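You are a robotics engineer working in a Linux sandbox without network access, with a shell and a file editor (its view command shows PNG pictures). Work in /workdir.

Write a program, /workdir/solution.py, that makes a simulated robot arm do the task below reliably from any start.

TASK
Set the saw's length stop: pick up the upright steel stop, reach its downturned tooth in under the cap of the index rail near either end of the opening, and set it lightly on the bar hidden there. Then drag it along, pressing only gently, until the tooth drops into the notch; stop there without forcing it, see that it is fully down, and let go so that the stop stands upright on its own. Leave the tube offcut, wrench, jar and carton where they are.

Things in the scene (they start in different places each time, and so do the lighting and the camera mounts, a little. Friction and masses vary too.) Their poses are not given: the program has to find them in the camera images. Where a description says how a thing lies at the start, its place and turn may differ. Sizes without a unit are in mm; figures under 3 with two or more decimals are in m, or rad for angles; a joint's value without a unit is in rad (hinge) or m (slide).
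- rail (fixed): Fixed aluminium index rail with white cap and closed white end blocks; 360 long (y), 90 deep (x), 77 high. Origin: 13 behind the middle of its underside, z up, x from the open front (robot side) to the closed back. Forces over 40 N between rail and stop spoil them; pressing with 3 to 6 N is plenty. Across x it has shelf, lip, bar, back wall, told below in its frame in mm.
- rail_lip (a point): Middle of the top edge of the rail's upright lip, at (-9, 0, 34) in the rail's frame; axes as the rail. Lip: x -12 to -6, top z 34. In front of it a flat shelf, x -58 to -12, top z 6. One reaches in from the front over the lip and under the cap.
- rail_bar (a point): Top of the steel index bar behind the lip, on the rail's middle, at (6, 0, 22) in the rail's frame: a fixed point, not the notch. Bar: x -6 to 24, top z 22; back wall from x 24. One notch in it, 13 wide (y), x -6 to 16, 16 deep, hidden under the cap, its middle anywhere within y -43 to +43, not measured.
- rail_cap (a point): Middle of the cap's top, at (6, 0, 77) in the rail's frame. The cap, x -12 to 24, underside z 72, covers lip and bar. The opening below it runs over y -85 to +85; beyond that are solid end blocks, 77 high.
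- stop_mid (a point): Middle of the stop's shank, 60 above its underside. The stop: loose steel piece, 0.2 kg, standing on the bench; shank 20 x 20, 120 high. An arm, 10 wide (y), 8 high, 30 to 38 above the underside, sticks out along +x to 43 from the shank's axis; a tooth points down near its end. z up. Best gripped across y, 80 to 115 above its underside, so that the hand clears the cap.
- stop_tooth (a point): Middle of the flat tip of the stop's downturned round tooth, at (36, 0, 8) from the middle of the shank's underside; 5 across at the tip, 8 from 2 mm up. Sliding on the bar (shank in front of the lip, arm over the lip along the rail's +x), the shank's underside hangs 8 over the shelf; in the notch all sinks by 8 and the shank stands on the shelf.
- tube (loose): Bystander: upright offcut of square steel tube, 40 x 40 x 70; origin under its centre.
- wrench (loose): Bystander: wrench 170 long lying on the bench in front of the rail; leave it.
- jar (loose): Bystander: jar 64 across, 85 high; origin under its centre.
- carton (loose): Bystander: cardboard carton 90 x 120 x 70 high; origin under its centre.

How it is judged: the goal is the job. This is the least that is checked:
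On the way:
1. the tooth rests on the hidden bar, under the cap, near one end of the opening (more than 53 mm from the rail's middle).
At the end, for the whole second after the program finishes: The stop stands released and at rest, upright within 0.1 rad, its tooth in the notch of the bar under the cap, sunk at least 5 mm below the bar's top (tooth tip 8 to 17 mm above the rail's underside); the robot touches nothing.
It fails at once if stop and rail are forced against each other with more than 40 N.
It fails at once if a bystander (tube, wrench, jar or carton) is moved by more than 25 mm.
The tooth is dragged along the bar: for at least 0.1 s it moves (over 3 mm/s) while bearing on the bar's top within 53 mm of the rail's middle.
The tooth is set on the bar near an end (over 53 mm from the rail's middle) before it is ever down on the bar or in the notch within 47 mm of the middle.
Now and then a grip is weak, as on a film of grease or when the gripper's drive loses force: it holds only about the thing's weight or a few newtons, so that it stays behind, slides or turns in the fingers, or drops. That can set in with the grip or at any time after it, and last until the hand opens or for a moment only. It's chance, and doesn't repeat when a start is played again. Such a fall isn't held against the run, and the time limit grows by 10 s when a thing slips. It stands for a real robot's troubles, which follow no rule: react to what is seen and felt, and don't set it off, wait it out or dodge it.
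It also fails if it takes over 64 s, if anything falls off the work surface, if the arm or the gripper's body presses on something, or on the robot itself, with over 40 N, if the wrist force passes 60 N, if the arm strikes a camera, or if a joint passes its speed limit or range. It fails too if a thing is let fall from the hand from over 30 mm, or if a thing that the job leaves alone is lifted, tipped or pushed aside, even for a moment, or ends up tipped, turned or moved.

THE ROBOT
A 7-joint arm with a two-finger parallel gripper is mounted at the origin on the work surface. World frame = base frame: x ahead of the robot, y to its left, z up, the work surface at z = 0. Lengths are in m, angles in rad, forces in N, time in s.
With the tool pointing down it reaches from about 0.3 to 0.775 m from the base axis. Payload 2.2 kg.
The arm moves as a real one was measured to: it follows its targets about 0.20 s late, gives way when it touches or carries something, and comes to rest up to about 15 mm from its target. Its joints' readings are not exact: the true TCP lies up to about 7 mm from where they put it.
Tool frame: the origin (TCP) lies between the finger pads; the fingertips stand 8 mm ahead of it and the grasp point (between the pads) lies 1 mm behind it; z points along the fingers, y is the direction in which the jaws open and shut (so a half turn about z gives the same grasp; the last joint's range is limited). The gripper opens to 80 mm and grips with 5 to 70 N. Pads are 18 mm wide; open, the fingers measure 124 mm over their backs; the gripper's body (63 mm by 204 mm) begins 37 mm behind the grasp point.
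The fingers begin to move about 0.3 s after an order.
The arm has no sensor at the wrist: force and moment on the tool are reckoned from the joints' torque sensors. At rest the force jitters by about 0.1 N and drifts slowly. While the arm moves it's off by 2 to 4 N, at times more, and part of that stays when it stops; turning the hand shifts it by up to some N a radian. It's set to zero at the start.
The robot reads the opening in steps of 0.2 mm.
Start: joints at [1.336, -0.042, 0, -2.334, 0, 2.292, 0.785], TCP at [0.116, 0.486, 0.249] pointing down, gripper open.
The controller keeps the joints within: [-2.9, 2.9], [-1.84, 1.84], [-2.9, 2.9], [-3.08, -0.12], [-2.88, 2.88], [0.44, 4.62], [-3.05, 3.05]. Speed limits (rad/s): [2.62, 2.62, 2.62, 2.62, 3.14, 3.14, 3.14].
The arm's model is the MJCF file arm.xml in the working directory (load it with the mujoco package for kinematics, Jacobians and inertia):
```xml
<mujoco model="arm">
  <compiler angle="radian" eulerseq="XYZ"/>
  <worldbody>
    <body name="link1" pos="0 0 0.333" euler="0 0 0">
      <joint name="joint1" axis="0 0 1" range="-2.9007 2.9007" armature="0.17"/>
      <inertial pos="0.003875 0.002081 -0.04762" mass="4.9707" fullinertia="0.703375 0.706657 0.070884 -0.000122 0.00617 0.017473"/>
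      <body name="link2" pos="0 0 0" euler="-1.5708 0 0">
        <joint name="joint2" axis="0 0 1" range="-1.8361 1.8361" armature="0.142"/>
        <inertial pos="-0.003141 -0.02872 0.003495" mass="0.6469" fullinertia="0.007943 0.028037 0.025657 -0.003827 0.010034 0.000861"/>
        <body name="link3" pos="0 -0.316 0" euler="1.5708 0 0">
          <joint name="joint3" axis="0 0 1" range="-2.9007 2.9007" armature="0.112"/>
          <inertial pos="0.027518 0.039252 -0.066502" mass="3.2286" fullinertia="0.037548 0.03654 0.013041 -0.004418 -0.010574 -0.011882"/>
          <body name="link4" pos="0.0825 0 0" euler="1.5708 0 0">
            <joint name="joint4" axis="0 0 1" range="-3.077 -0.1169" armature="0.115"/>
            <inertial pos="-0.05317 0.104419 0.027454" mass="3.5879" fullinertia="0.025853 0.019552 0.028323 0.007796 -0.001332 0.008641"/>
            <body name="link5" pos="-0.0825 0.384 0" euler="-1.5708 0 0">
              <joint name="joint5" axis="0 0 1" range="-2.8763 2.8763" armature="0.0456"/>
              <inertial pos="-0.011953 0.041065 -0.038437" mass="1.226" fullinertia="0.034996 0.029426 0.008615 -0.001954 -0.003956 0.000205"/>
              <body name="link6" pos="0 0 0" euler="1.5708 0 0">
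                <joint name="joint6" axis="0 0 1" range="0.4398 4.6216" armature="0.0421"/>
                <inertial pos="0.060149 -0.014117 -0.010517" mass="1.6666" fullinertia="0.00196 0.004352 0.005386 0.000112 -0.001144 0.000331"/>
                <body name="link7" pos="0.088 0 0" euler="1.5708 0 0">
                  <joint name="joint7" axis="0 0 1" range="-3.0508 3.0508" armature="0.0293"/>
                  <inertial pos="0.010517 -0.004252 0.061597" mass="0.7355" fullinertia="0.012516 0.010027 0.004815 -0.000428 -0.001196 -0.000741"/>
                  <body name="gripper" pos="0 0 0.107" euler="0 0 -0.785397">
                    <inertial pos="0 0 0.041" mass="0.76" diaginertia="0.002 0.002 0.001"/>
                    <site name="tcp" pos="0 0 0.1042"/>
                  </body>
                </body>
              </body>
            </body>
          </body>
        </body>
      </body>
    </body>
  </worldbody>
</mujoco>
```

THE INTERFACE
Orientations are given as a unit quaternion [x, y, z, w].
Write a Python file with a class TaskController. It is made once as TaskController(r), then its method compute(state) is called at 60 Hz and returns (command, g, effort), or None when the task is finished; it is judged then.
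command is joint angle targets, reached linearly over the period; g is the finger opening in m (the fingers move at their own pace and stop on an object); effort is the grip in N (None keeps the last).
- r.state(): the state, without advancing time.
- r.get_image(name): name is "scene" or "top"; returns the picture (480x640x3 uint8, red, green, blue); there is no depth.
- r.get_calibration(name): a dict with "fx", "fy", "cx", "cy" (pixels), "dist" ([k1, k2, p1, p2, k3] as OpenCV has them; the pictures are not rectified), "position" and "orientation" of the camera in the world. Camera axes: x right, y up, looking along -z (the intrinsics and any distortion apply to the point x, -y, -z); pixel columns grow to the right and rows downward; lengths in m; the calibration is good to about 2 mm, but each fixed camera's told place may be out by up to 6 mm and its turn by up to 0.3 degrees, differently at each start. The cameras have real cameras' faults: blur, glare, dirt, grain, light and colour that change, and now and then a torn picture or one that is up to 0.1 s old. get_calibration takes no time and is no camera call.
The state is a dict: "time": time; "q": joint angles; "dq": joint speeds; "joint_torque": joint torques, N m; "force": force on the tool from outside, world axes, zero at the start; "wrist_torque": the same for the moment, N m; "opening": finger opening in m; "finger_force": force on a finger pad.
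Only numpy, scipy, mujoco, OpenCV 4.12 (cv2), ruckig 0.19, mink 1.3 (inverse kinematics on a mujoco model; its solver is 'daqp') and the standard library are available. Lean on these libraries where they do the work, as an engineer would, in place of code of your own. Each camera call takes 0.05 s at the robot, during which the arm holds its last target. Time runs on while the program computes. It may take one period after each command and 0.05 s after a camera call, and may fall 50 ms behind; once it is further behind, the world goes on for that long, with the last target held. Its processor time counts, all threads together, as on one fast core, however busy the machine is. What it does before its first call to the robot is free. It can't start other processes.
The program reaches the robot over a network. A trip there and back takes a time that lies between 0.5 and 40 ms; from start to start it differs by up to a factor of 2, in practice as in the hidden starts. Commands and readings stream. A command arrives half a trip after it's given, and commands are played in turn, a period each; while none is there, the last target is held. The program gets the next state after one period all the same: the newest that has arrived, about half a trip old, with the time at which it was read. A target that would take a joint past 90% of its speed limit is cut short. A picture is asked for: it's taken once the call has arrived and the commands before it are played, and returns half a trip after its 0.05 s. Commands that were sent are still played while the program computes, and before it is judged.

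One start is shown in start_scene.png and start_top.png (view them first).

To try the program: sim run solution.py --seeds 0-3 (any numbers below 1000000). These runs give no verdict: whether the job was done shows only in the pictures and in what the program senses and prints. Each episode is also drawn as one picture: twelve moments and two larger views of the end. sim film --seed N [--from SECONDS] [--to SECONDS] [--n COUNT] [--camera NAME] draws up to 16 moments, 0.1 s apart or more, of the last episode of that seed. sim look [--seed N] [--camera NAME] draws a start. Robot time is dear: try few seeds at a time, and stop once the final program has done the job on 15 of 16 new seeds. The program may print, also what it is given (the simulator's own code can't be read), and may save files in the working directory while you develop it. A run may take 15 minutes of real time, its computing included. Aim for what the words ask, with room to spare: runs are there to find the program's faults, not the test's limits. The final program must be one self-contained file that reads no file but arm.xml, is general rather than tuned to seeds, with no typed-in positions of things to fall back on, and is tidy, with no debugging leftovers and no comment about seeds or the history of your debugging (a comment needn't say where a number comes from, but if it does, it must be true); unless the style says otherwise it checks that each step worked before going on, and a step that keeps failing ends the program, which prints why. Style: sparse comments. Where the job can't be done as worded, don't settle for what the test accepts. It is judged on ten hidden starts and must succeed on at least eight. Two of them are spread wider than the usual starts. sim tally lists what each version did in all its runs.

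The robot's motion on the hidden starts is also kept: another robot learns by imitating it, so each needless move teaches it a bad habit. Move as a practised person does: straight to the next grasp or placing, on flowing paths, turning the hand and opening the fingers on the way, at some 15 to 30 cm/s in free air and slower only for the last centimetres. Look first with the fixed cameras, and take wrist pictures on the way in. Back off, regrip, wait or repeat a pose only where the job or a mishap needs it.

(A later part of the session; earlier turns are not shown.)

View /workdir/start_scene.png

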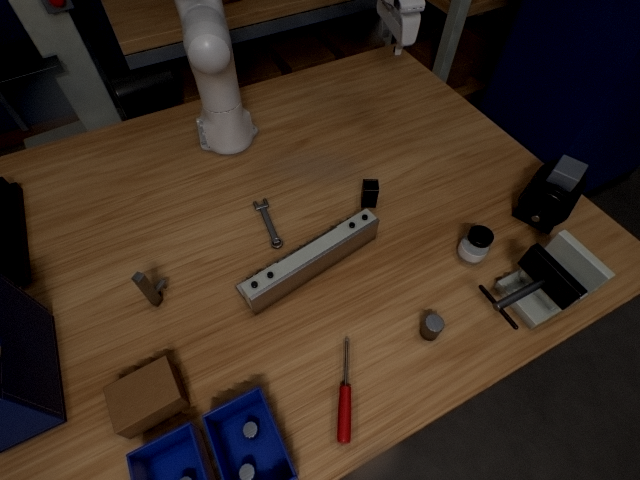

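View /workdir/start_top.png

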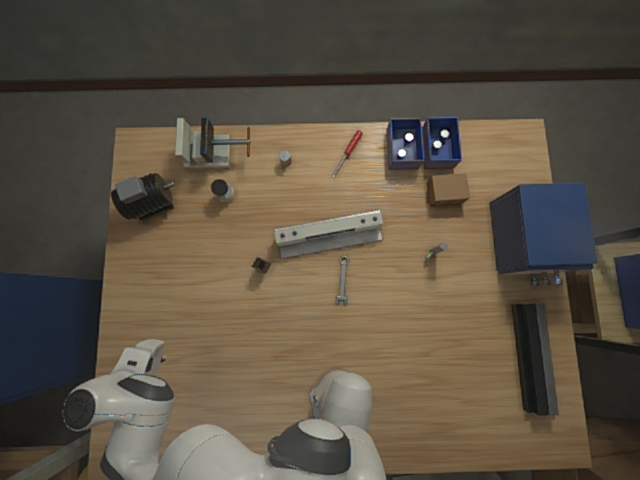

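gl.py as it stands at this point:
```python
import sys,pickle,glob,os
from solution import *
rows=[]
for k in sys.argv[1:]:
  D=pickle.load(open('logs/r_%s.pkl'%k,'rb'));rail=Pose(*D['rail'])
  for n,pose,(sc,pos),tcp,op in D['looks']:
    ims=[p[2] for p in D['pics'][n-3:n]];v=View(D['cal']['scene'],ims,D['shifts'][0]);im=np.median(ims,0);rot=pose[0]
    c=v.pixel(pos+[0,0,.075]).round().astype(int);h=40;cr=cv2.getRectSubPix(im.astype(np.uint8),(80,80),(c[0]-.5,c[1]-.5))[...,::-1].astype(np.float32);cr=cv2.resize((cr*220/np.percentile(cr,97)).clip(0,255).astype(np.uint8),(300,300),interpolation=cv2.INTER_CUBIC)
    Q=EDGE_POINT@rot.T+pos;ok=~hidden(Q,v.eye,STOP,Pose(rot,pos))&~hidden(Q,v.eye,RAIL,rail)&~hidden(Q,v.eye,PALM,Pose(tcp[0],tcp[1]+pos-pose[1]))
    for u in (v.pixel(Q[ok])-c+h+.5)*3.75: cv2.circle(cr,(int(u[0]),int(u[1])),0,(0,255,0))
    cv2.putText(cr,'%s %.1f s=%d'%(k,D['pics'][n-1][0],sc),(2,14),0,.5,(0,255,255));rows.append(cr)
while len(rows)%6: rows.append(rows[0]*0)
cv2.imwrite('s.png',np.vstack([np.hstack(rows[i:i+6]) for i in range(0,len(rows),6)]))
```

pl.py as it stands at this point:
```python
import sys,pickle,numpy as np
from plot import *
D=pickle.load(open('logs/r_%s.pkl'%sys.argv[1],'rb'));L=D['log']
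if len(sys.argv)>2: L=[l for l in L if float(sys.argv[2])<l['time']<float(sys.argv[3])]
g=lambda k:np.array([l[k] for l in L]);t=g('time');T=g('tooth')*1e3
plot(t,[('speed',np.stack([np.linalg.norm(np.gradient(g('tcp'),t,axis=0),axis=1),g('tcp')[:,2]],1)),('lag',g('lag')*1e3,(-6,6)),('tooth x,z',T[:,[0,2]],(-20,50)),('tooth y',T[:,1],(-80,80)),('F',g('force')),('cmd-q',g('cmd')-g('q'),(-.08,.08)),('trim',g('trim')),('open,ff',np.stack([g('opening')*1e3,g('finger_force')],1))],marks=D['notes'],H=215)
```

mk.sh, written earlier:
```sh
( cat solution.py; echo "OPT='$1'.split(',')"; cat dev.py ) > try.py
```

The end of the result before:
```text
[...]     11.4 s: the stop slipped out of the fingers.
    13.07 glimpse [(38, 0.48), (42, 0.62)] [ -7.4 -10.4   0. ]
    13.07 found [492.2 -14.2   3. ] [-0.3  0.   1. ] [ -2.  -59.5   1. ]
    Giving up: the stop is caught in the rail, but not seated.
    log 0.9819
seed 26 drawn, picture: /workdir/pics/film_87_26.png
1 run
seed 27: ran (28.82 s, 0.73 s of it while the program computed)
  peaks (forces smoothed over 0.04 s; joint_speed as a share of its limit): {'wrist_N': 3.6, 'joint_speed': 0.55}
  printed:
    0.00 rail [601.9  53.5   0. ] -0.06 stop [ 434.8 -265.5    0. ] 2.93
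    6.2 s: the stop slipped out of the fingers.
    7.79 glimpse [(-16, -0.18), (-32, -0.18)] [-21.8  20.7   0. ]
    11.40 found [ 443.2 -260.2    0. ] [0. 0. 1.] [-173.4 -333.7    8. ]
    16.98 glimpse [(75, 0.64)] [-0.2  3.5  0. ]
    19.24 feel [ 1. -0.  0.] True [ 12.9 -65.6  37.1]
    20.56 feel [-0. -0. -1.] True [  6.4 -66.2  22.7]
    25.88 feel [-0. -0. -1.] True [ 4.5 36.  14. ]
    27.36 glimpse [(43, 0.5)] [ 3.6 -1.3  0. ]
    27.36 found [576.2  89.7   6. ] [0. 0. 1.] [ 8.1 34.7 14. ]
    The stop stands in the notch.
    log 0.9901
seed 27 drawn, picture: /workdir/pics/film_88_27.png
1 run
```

```bash
cd /workdir; python3 gl.py 0.9819 0.9852 1.0001 0.9837 0.9788 0.9835; python3 pl.py 0.9837 9 17
```

View /workdir/s.png

View /workdir/m.png

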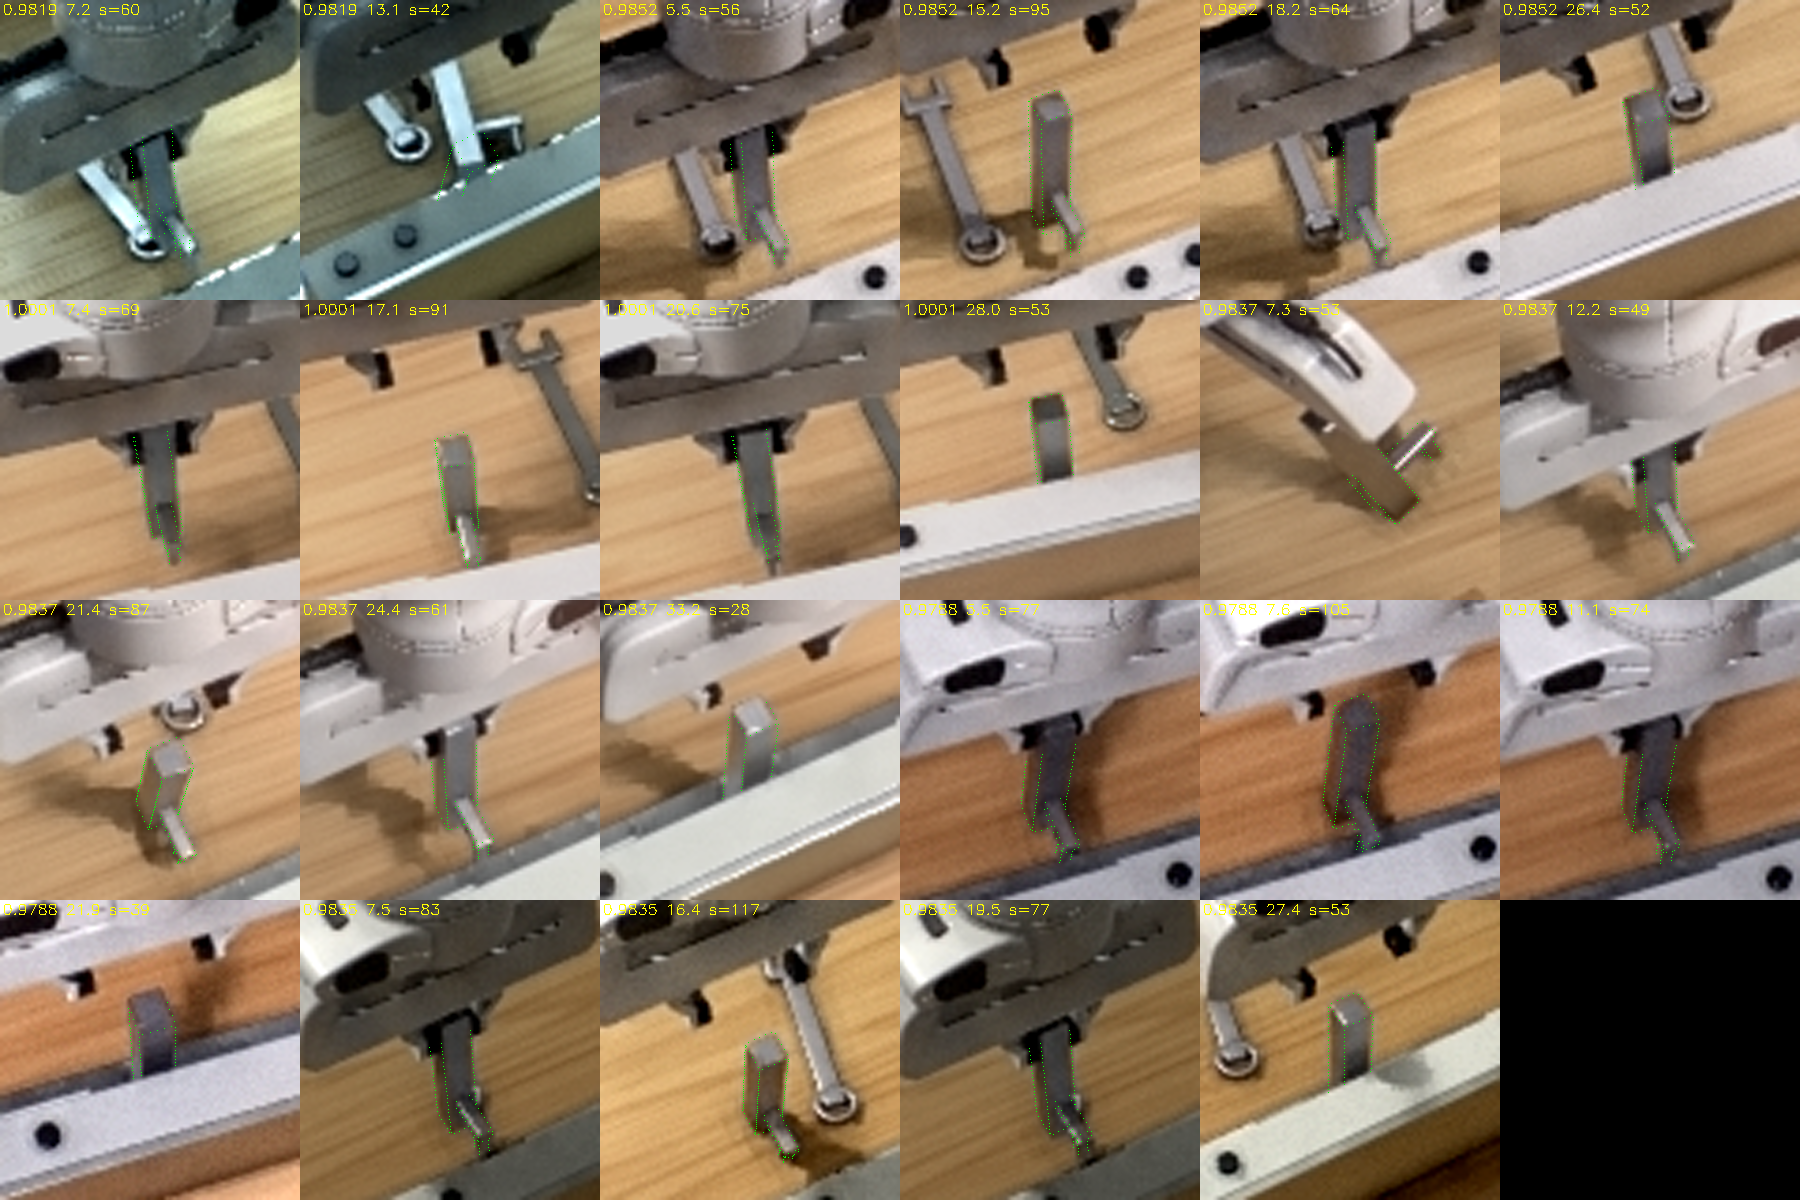

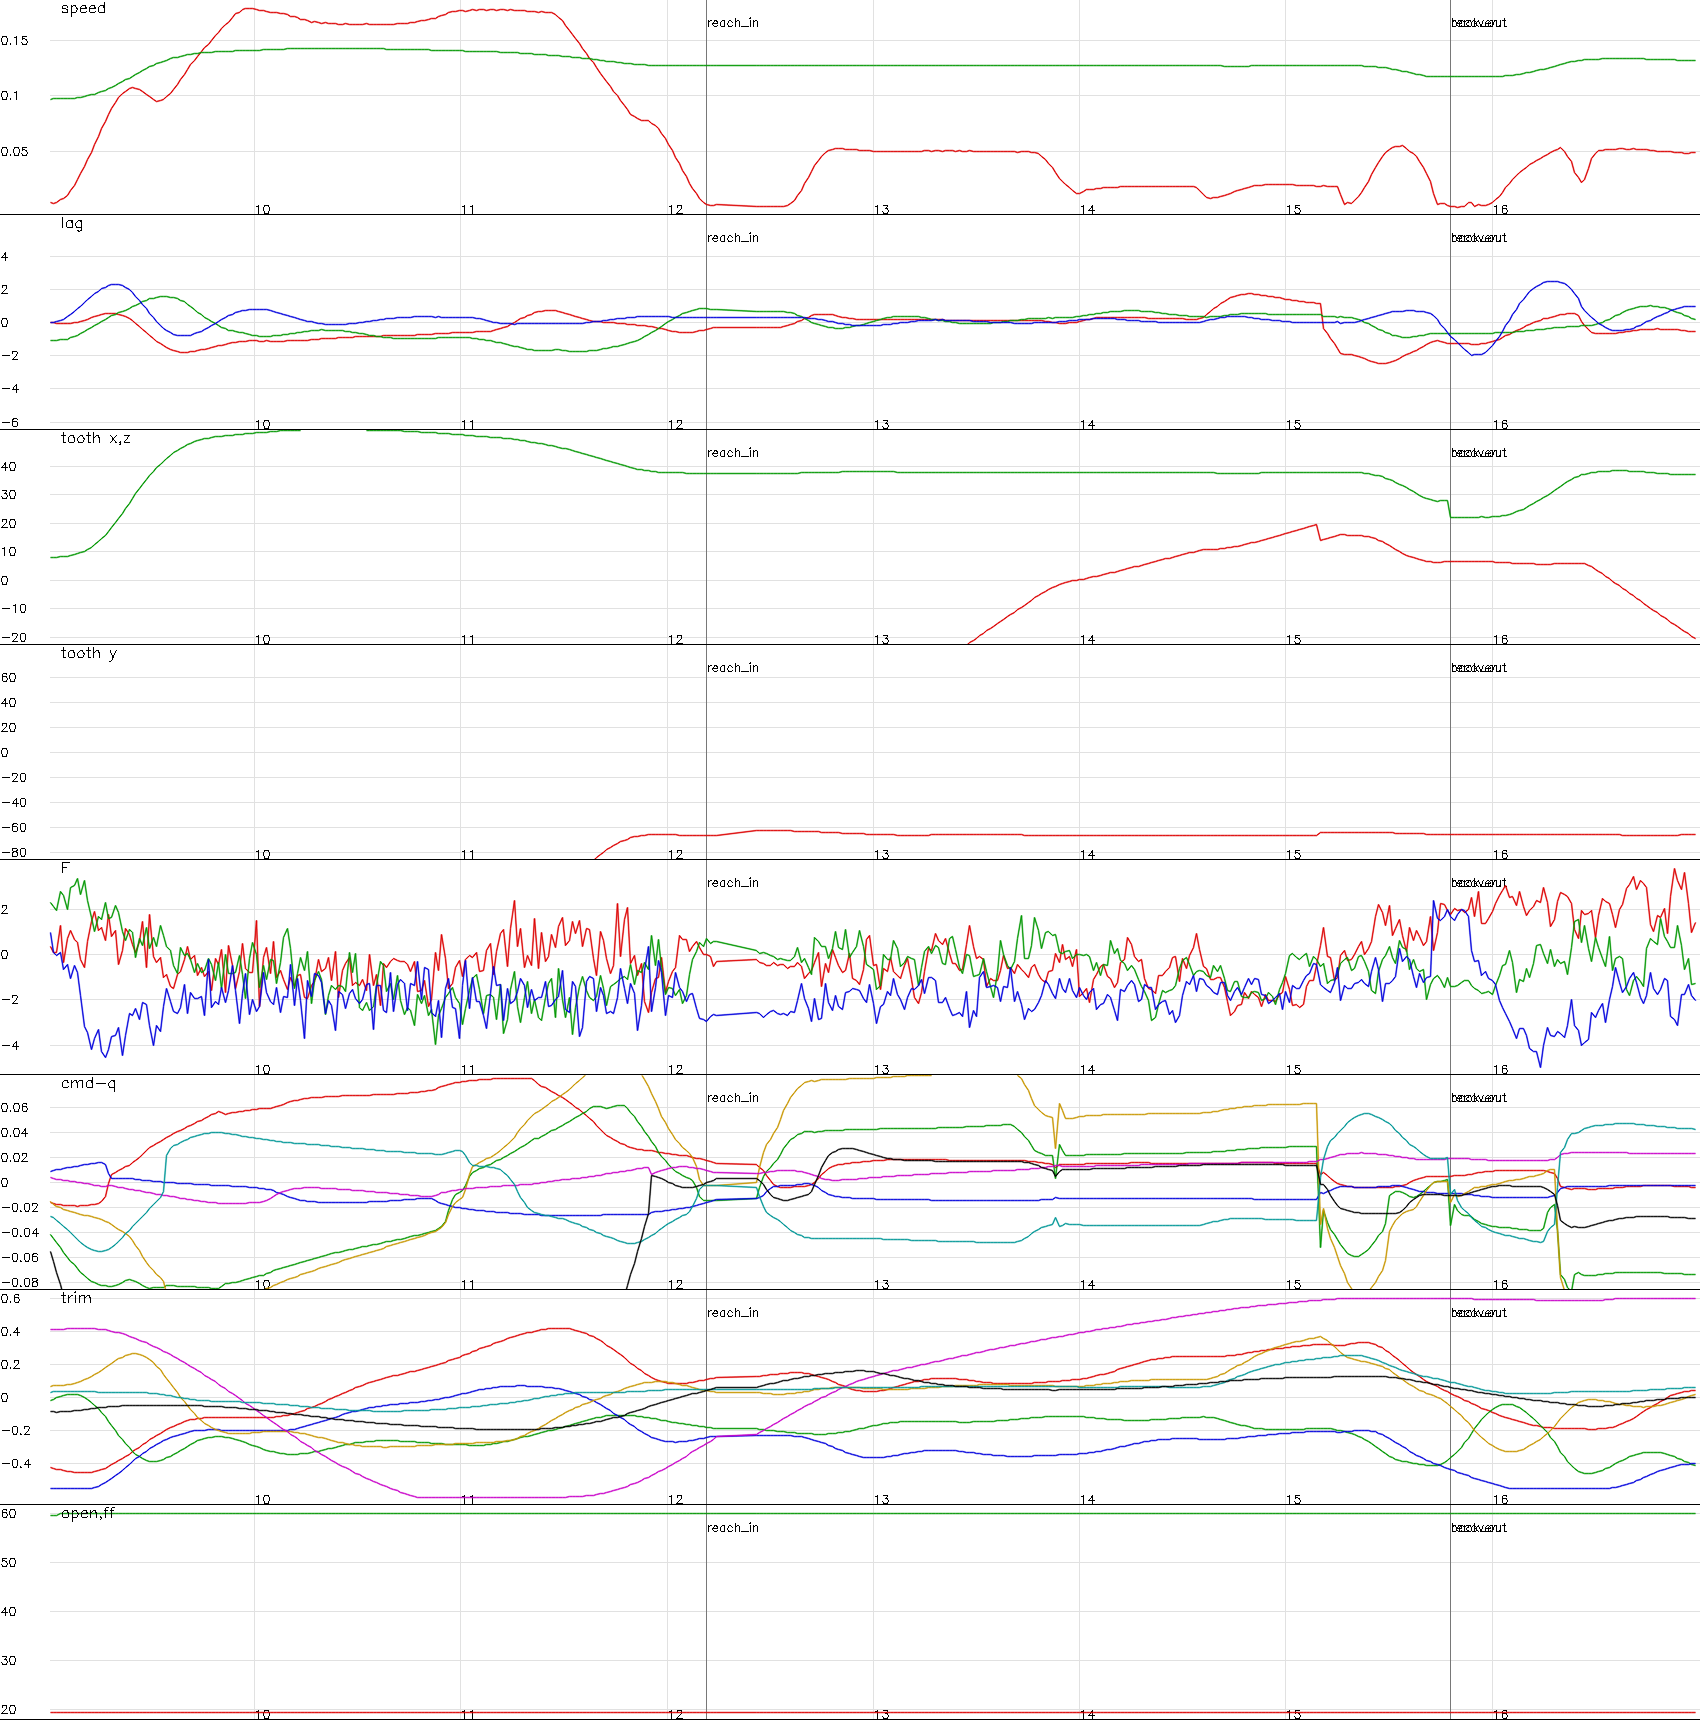

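```bash
cd /workdir; sh mk.sh ''; sim run try.py --seeds 28-43 | grep -v -e 'done' -e drawn -e found
```

```text
seed 28: ran (19.31 s, 0.33 s of it while the program computed)
  peaks (forces smoothed over 0.04 s; joint_speed as a share of its limit): {'wrist_N': 3.2, 'joint_speed': 0.54}
  printed:
    0.00 rail [687.   55.8   0. ] -0.17 stop [488.2 210.6   0. ] 2.78
    7.21 glimpse [(59, 0.57)] [-15.    4.6   0. ]
    9.75 feel [ 1. -0.  0.] True [13.9 66.1 37.6]
    10.80 feel [-0. -0. -1.] True [ 6.3 66.1 24.1]
    16.35 feel [-0. -0. -1.] True [  4.3 -41.1  13. ]
    17.83 glimpse [(24, 0.38)] [2.9 1.  0. ]
    The stop stands in the notch.
    log 0.9684
seed 29: ran (16.73 s, 0.41 s of it while the program computed)
  peaks (forces smoothed over 0.04 s; joint_speed as a share of its limit): {'wrist_N': 3.15, 'joint_speed': 0.24}
  printed:
    0.00 rail [621.   32.9   0. ] -0.08 stop [474.3 167.    0. ] 0.24
    5.33 glimpse [(47, 0.4)] [-2.5  0.3  0. ]
    7.51 feel [ 1. -0.  0.] True [11.7 65.6 37.4]
    8.64 feel [-0. -0. -1.] True [ 6.3 65.6 22.5]
    13.78 feel [-0. -0. -1.] True [  4.7 -33.8  14.1]
    15.26 glimpse [(37, 0.43)] [2.3 2.2 0. ]
    The stop stands in the notch.
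    log 1.0003
seed 30: ran (26.97 s, 0.26 s of it while the program computed)
  peaks (forces smoothed over 0.04 s; joint_speed as a share of its limit): {'wrist_N': 3.38, 'joint_speed': 0.5}
  printed:
    0.00 rail [648.2  36.7   0. ] 0.03 stop [395.8 326.4   0. ] 2.64
    5.24 glimpse [(51, 0.48)] [-8.6 -1.7  0. ]
    7.90 feel [1. 0. 0.] False [20.  66.3 38.1]
    9.08 feel [-0. -0. -1.] True [ 5.7 65.6 23.4]
    9.70 feel [-0. -0. -1.] True [ 5.  63.9 20.2]
    9.7 s: the stop sank in the fingers, not into the notch.
    13.42 feel [-0. -0. -1.] True [-80.1  65.1   9.2]
    14.90 glimpse [(83, 0.47), (53, 0.34)] [11.8 -5.4  0. ]
    17.90 glimpse [(58, 0.51)] [-3.   0.1  0. ]
    20.17 feel [1. 0. 0.] True [13.  66.  37.3]
    21.27 feel [-0. -0. -1.] True [ 6.3 65.2 23.2]
    24.02 feel [-0. -0. -1.] True [ 4.4 19.  13.3]
    25.50 glimpse [(37, 0.42)] [-0.4  2.   0. ]
    The stop stands in the notch.
    log 0.9704
seed 31: ran (17.2 s, 0.23 s of it while the program computed)
  peaks (forces smoothed over 0.04 s; joint_speed as a share of its limit): {'wrist_N': 2.92, 'joint_speed': 0.29}
  printed:
    0.00 rail [ 638.9 -149.1    0. ] -0.0 stop [ 440.5 -316.8    0. ] -0.16
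    6.72 glimpse [(66, 0.6)] [-2.5 -0.   0. ]
    8.62 feel [ 1. -0.  0.] True [  8.2 -65.6  37.9]
    9.99 feel [-0. -0. -1.] True [  6.7 -65.9  22.4]
    14.24 feel [-0. -0. -1.] True [ 4.4 16.8 14.2]
    15.72 glimpse [(60, 0.64)] [-4. -1.  0.]
    The stop stands in the notch.
    log 0.9778
seed 32: ran (15.07 s, 0.25 s of it while the program computed)
  peaks (forces smoothed over 0.04 s; joint_speed as a share of its limit): {'wrist_N': 3.46, 'joint_speed': 0.53}
  printed:
    0.00 rail [653.2 -50.4   0. ] -0.07 stop [380.5 317.1   0. ] -1.59
    5.46 glimpse [(52, 0.55)] [-17.3  11.4   0. ]
    7.48 feel [ 1. -0.  0.] True [ 3.1 66.9 37.4]
    8.78 feel [-0. -0. -1.] True [ 6.1 65.6 22.7]
    11.78 feel [-0. -0. -1.] True [ 4.5  8.2 14.5]
    12.12 feel [-0. -1. -0.] True [ 4.6  6.6 14.6]
    13.60 glimpse [(38, 0.5)] [-2.5  7.4  0. ]
    The stop stands in the notch.
    log 1.0001
seed 33: ran (14.27 s, 0.3 s of it while the program computed)
  peaks (forces smoothed over 0.04 s; joint_speed as a share of its limit): {'wrist_N': 2.68, 'joint_speed': 0.41}
  printed:
    0.00 rail [557.6 120.1   0. ] -0.09 stop [434.9 318.4   0. ] 1.41
    4.99 glimpse [(74, 0.63)] [-3.2 -3.3  0. ]
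    7.02 feel [ 1. -0.  0.] True [ 9.9 65.7 37.7]
    8.15 feel [-0. -0. -1.] True [ 6.2 66.  22.5]
    11.32 feel [-0. -0. -1.] True [ 4.6  6.6 13.8]
    12.80 glimpse [(63, 0.68)] [-3.6  0.7  0. ]
    The stop stands in the notch.
    log 0.9875
seed 34: ran (17.09 s, 0.34 s of it while the program computed)
  peaks (forces smoothed over 0.04 s; joint_speed as a share of its limit): {'wrist_N': 4.25, 'joint_speed': 0.38}
  printed:
    0.00 rail [658.1 -63.9   0. ] 0.05 stop [ 551.7 -322.3    0. ] -1.76
    7.47 glimpse [(59, 0.7)] [-22.4   3.2   0. ]
    9.28 feel [1. 0. 0.] True [ -4. -66.  37.]
    10.65 feel [-0. -0. -1.] True [  6.  -66.9  21.6]
    14.13 feel [-0. -0. -1.] True [ 4.4 -4.5 14.7]
    15.62 glimpse [(28, 0.42)] [-1.3  4.6  0. ]
    The stop stands in the notch.
    log 0.9680
seed 35: ran (14.96 s, 0.38 s of it while the program computed)
  peaks (forces smoothed over 0.04 s; joint_speed as a share of its limit): {'wrist_N': 3.64, 'joint_speed': 0.3}
  printed:
    0.00 rail [641.7 -97.4   0. ] 0.16 stop [ 366.2 -332.7    0. ] -1.33
    7.17 glimpse [(51, 0.51)] [-15.5   4.1   0. ]
    8.83 feel [1. 0. 0.] True [ -3.2 -65.5  37.2]
    10.20 feel [-0. -0. -1.] True [  6.7 -65.9  22.4]
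    12.00 feel [-0. -0. -1.] True [  4.5 -34.5  14.8]
    13.48 glimpse [(42, 0.45)] [-3.6  2.6  0. ]
    The stop stands in the notch.
    log 0.9888
seed 36: ran (18.24 s, 0.32 s of it while the program computed)
  peaks (forces smoothed over 0.04 s; joint_speed as a share of its limit): {'wrist_N': 3.77, 'joint_speed': 0.45}
  printed:
    0.00 rail [551.2   7.7   0. ] -0.04 stop [ 410.8 -347.6    0. ] -2.6
    7.47 glimpse [(62, 0.55)] [-8.7  4.7  0. ]
    9.80 feel [ 1. -0.  0.] True [ 12.7 -66.3  37.3]
    11.03 feel [-0. -0. -1.] True [  6.1 -65.9  21.7]
    15.28 feel [-0. -0. -1.] True [ 5.2 14.5 14.3]
    16.77 glimpse [(47, 0.57)] [5.5 1.2 0. ]
    The stop stands in the notch.
    log 0.9791
seed 37: ran (15.77 s, 0.21 s of it while the program computed)
  peaks (forces smoothed over 0.04 s; joint_speed as a share of its limit): {'wrist_N': 3.17, 'joint_speed': 0.5}
  printed:
    0.00 rail [628.6  76.8   0. ] 0.07 stop [455.3 174.1   0. ] 1.52
    5.03 glimpse [(85, 0.73)] [0.  0.5 0. ]
    7.01 feel [1. 0. 0.] True [10.6 65.6 37.8]
    8.31 feel [-0. -0. -1.] True [ 6.7 65.6 23.3]
    12.81 feel [-0. -0. -1.] True [  4.9 -19.7  13.7]
    14.29 glimpse [(62, 0.68)] [-0.9  2.1  0. ]
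    The stop stands in the notch.
    log 0.9943
seed 38: ran (18.87 s, 0.29 s of it while the program computed)
  peaks (forces smoothed over 0.04 s; joint_speed as a share of its limit): {'wrist_N': 2.63, 'joint_speed': 0.28}
  printed:
    0.00 rail [632.3  69.8   0. ] 0.05 stop [ 540.9 -279.4    0. ] -0.91
    7.33 glimpse [(49, 0.42)] [-0.9  1.5  0. ]
    9.47 feel [1. 0. 0.] True [ 12.9 -66.   37.6]
    10.65 feel [-0. -0. -1.] True [  6.2 -66.2  21.6]
    15.92 feel [-0. -0. -1.] True [ 4.8 35.  14.4]
    17.40 glimpse [(23, 0.26)] [ 4.4 -2.2  0. ]
    The stop stands in the notch.
    log 0.9635
seed 39: ran (19.42 s, 0.38 s of it while the program computed)
  peaks (forces smoothed over 0.04 s; joint_speed as a share of its limit): {'wrist_N': 4.06, 'joint_speed': 0.55}
  printed:
    0.00 rail [685.3 -59.1   0. ] -0.07 stop [ 466.8 -355.2    0. ] 1.88
    8.97 glimpse [(72, 0.73)] [-9.8  3.3  0. ]
    11.39 feel [ 1. -0.  0.] True [ 12.6 -66.3  37. ]
    12.54 feel [-0. -0. -1.] True [  6.1 -65.6  23.4]
    16.46 feel [-0. -0. -1.] True [ 4.7  6.4 13.3]
    17.94 glimpse [(33, 0.51)] [-5.7  2.1  0. ]
    The stop stands in the notch.
    log 0.9909
seed 40: ran (16.93 s, 0.32 s of it while the program computed)
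  peaks (forces smoothed over 0.04 s; joint_speed as a share of its limit): {'wrist_N': 3.81, 'joint_speed': 0.3}
  printed:
    0.00 rail [567.3 -23.5   0. ] -0.16 stop [ 348.5 -269.5    0. ] 0.12
    6.90 glimpse [(77, 0.72)] [-16.4   1.4   0. ]
    8.58 feel [ 1. -0.  0.] True [ -0.3 -65.7  37.6]
    9.83 feel [-0. -0. -1.] True [  6.9 -66.2  23.7]
    13.98 feel [-0. -0. -1.] True [ 3.9 16.5 14.2]
    15.47 glimpse [(57, 0.65)] [-1.1  0.3  0. ]
    The stop stands in the notch.
    log 0.9938
seed 41: ran (18.74 s, 0.25 s of it while the program computed)
  peaks (forces smoothed over 0.04 s; joint_speed as a share of its limit): {'wrist_N': 4.33, 'joint_speed': 0.29}
  printed:
    0.00 rail [667.8 121.8   0. ] 0.11 stop [ 403.3 -274.5    0. ] -1.87
    7.32 glimpse [(66, 0.66)] [-4.3 10.6  0. ]
    9.76 feel [1. 0. 0.] True [ 13.7 -66.7  36.8]
    11.01 feel [-0. -0. -1.] True [  6.2 -66.4  22.3]
    15.79 feel [-0. -0. -1.] True [ 4.3 25.6 14.8]
    17.27 glimpse [(33, 0.48)] [-0.3  6.1  0. ]
    The stop stands in the notch.
    log 0.9653
seed 42: ran (16.31 s, 0.38 s of it while the program computed)
  peaks (forces smoothed over 0.04 s; joint_speed as a share of its limit): {'wrist_N': 4.62, 'joint_speed': 0.53}
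  printed:
    0.00 rail [531.3  62.8   0. ] 0.07 stop [ 483.3 -316.1    0. ] 1.68
    7.58 glimpse [(59, 0.52)] [-8.1 -0.9  0. ]
    10.02 feel [1. 0. 0.] True [ 12.2 -66.4  36.6]
    11.18 feel [-0. -0. -1.] True [  6.2 -66.7  22.5]
    13.35 feel [-0. -0. -1.] True [  6.1 -33.7  13.3]
    14.83 glimpse [(39, 0.47)] [ 3.9 -2.3  0. ]
    The stop stands in the notch.
    log 0.9742
seed 43: ran (32.97 s, 0.29 s of it while the program computed)
  peaks (forces smoothed over 0.04 s; joint_speed as a share of its limit): {'wrist_N': 3.96, 'joint_speed': 0.55}
  printed:
    0.00 rail [ 663.  -141.2    0. ] 0.12 stop [ 431.6 -243.7    0. ] -2.72
    7.27 glimpse [(61, 0.7)] [-27.1   9.3   0. ]
    9.1 s: the tooth did not pass between lip and cap.
    12.31 feel [-0. -0. -1.] True [-81.2 -62.2   8.8]
    13.79 glimpse [(102, 0.72), (92, 0.67)] [2.1 5.3 0. ]
    18.2 s: the fingers did not shut squarely on the shank.
    19.85 glimpse [(125, 0.7), (99, 0.68)] [14.  -1.2  0. ]
    22.84 glimpse [(82, 0.73)] [-1.1  3.2  0. ]
    24.85 feel [1. 0. 0.] True [  9.1 -65.6  37.5]
    26.02 feel [-0. -0. -1.] True [  6.4 -65.8  22.1]
    29.97 feel [-0. -0. -1.] True [ 4.7 10.4 14.2]
    31.45 glimpse [(74, 0.76)] [-4.6 -1.   0. ]
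    The stop stands in the notch.
    log 0.9850
16 run
```

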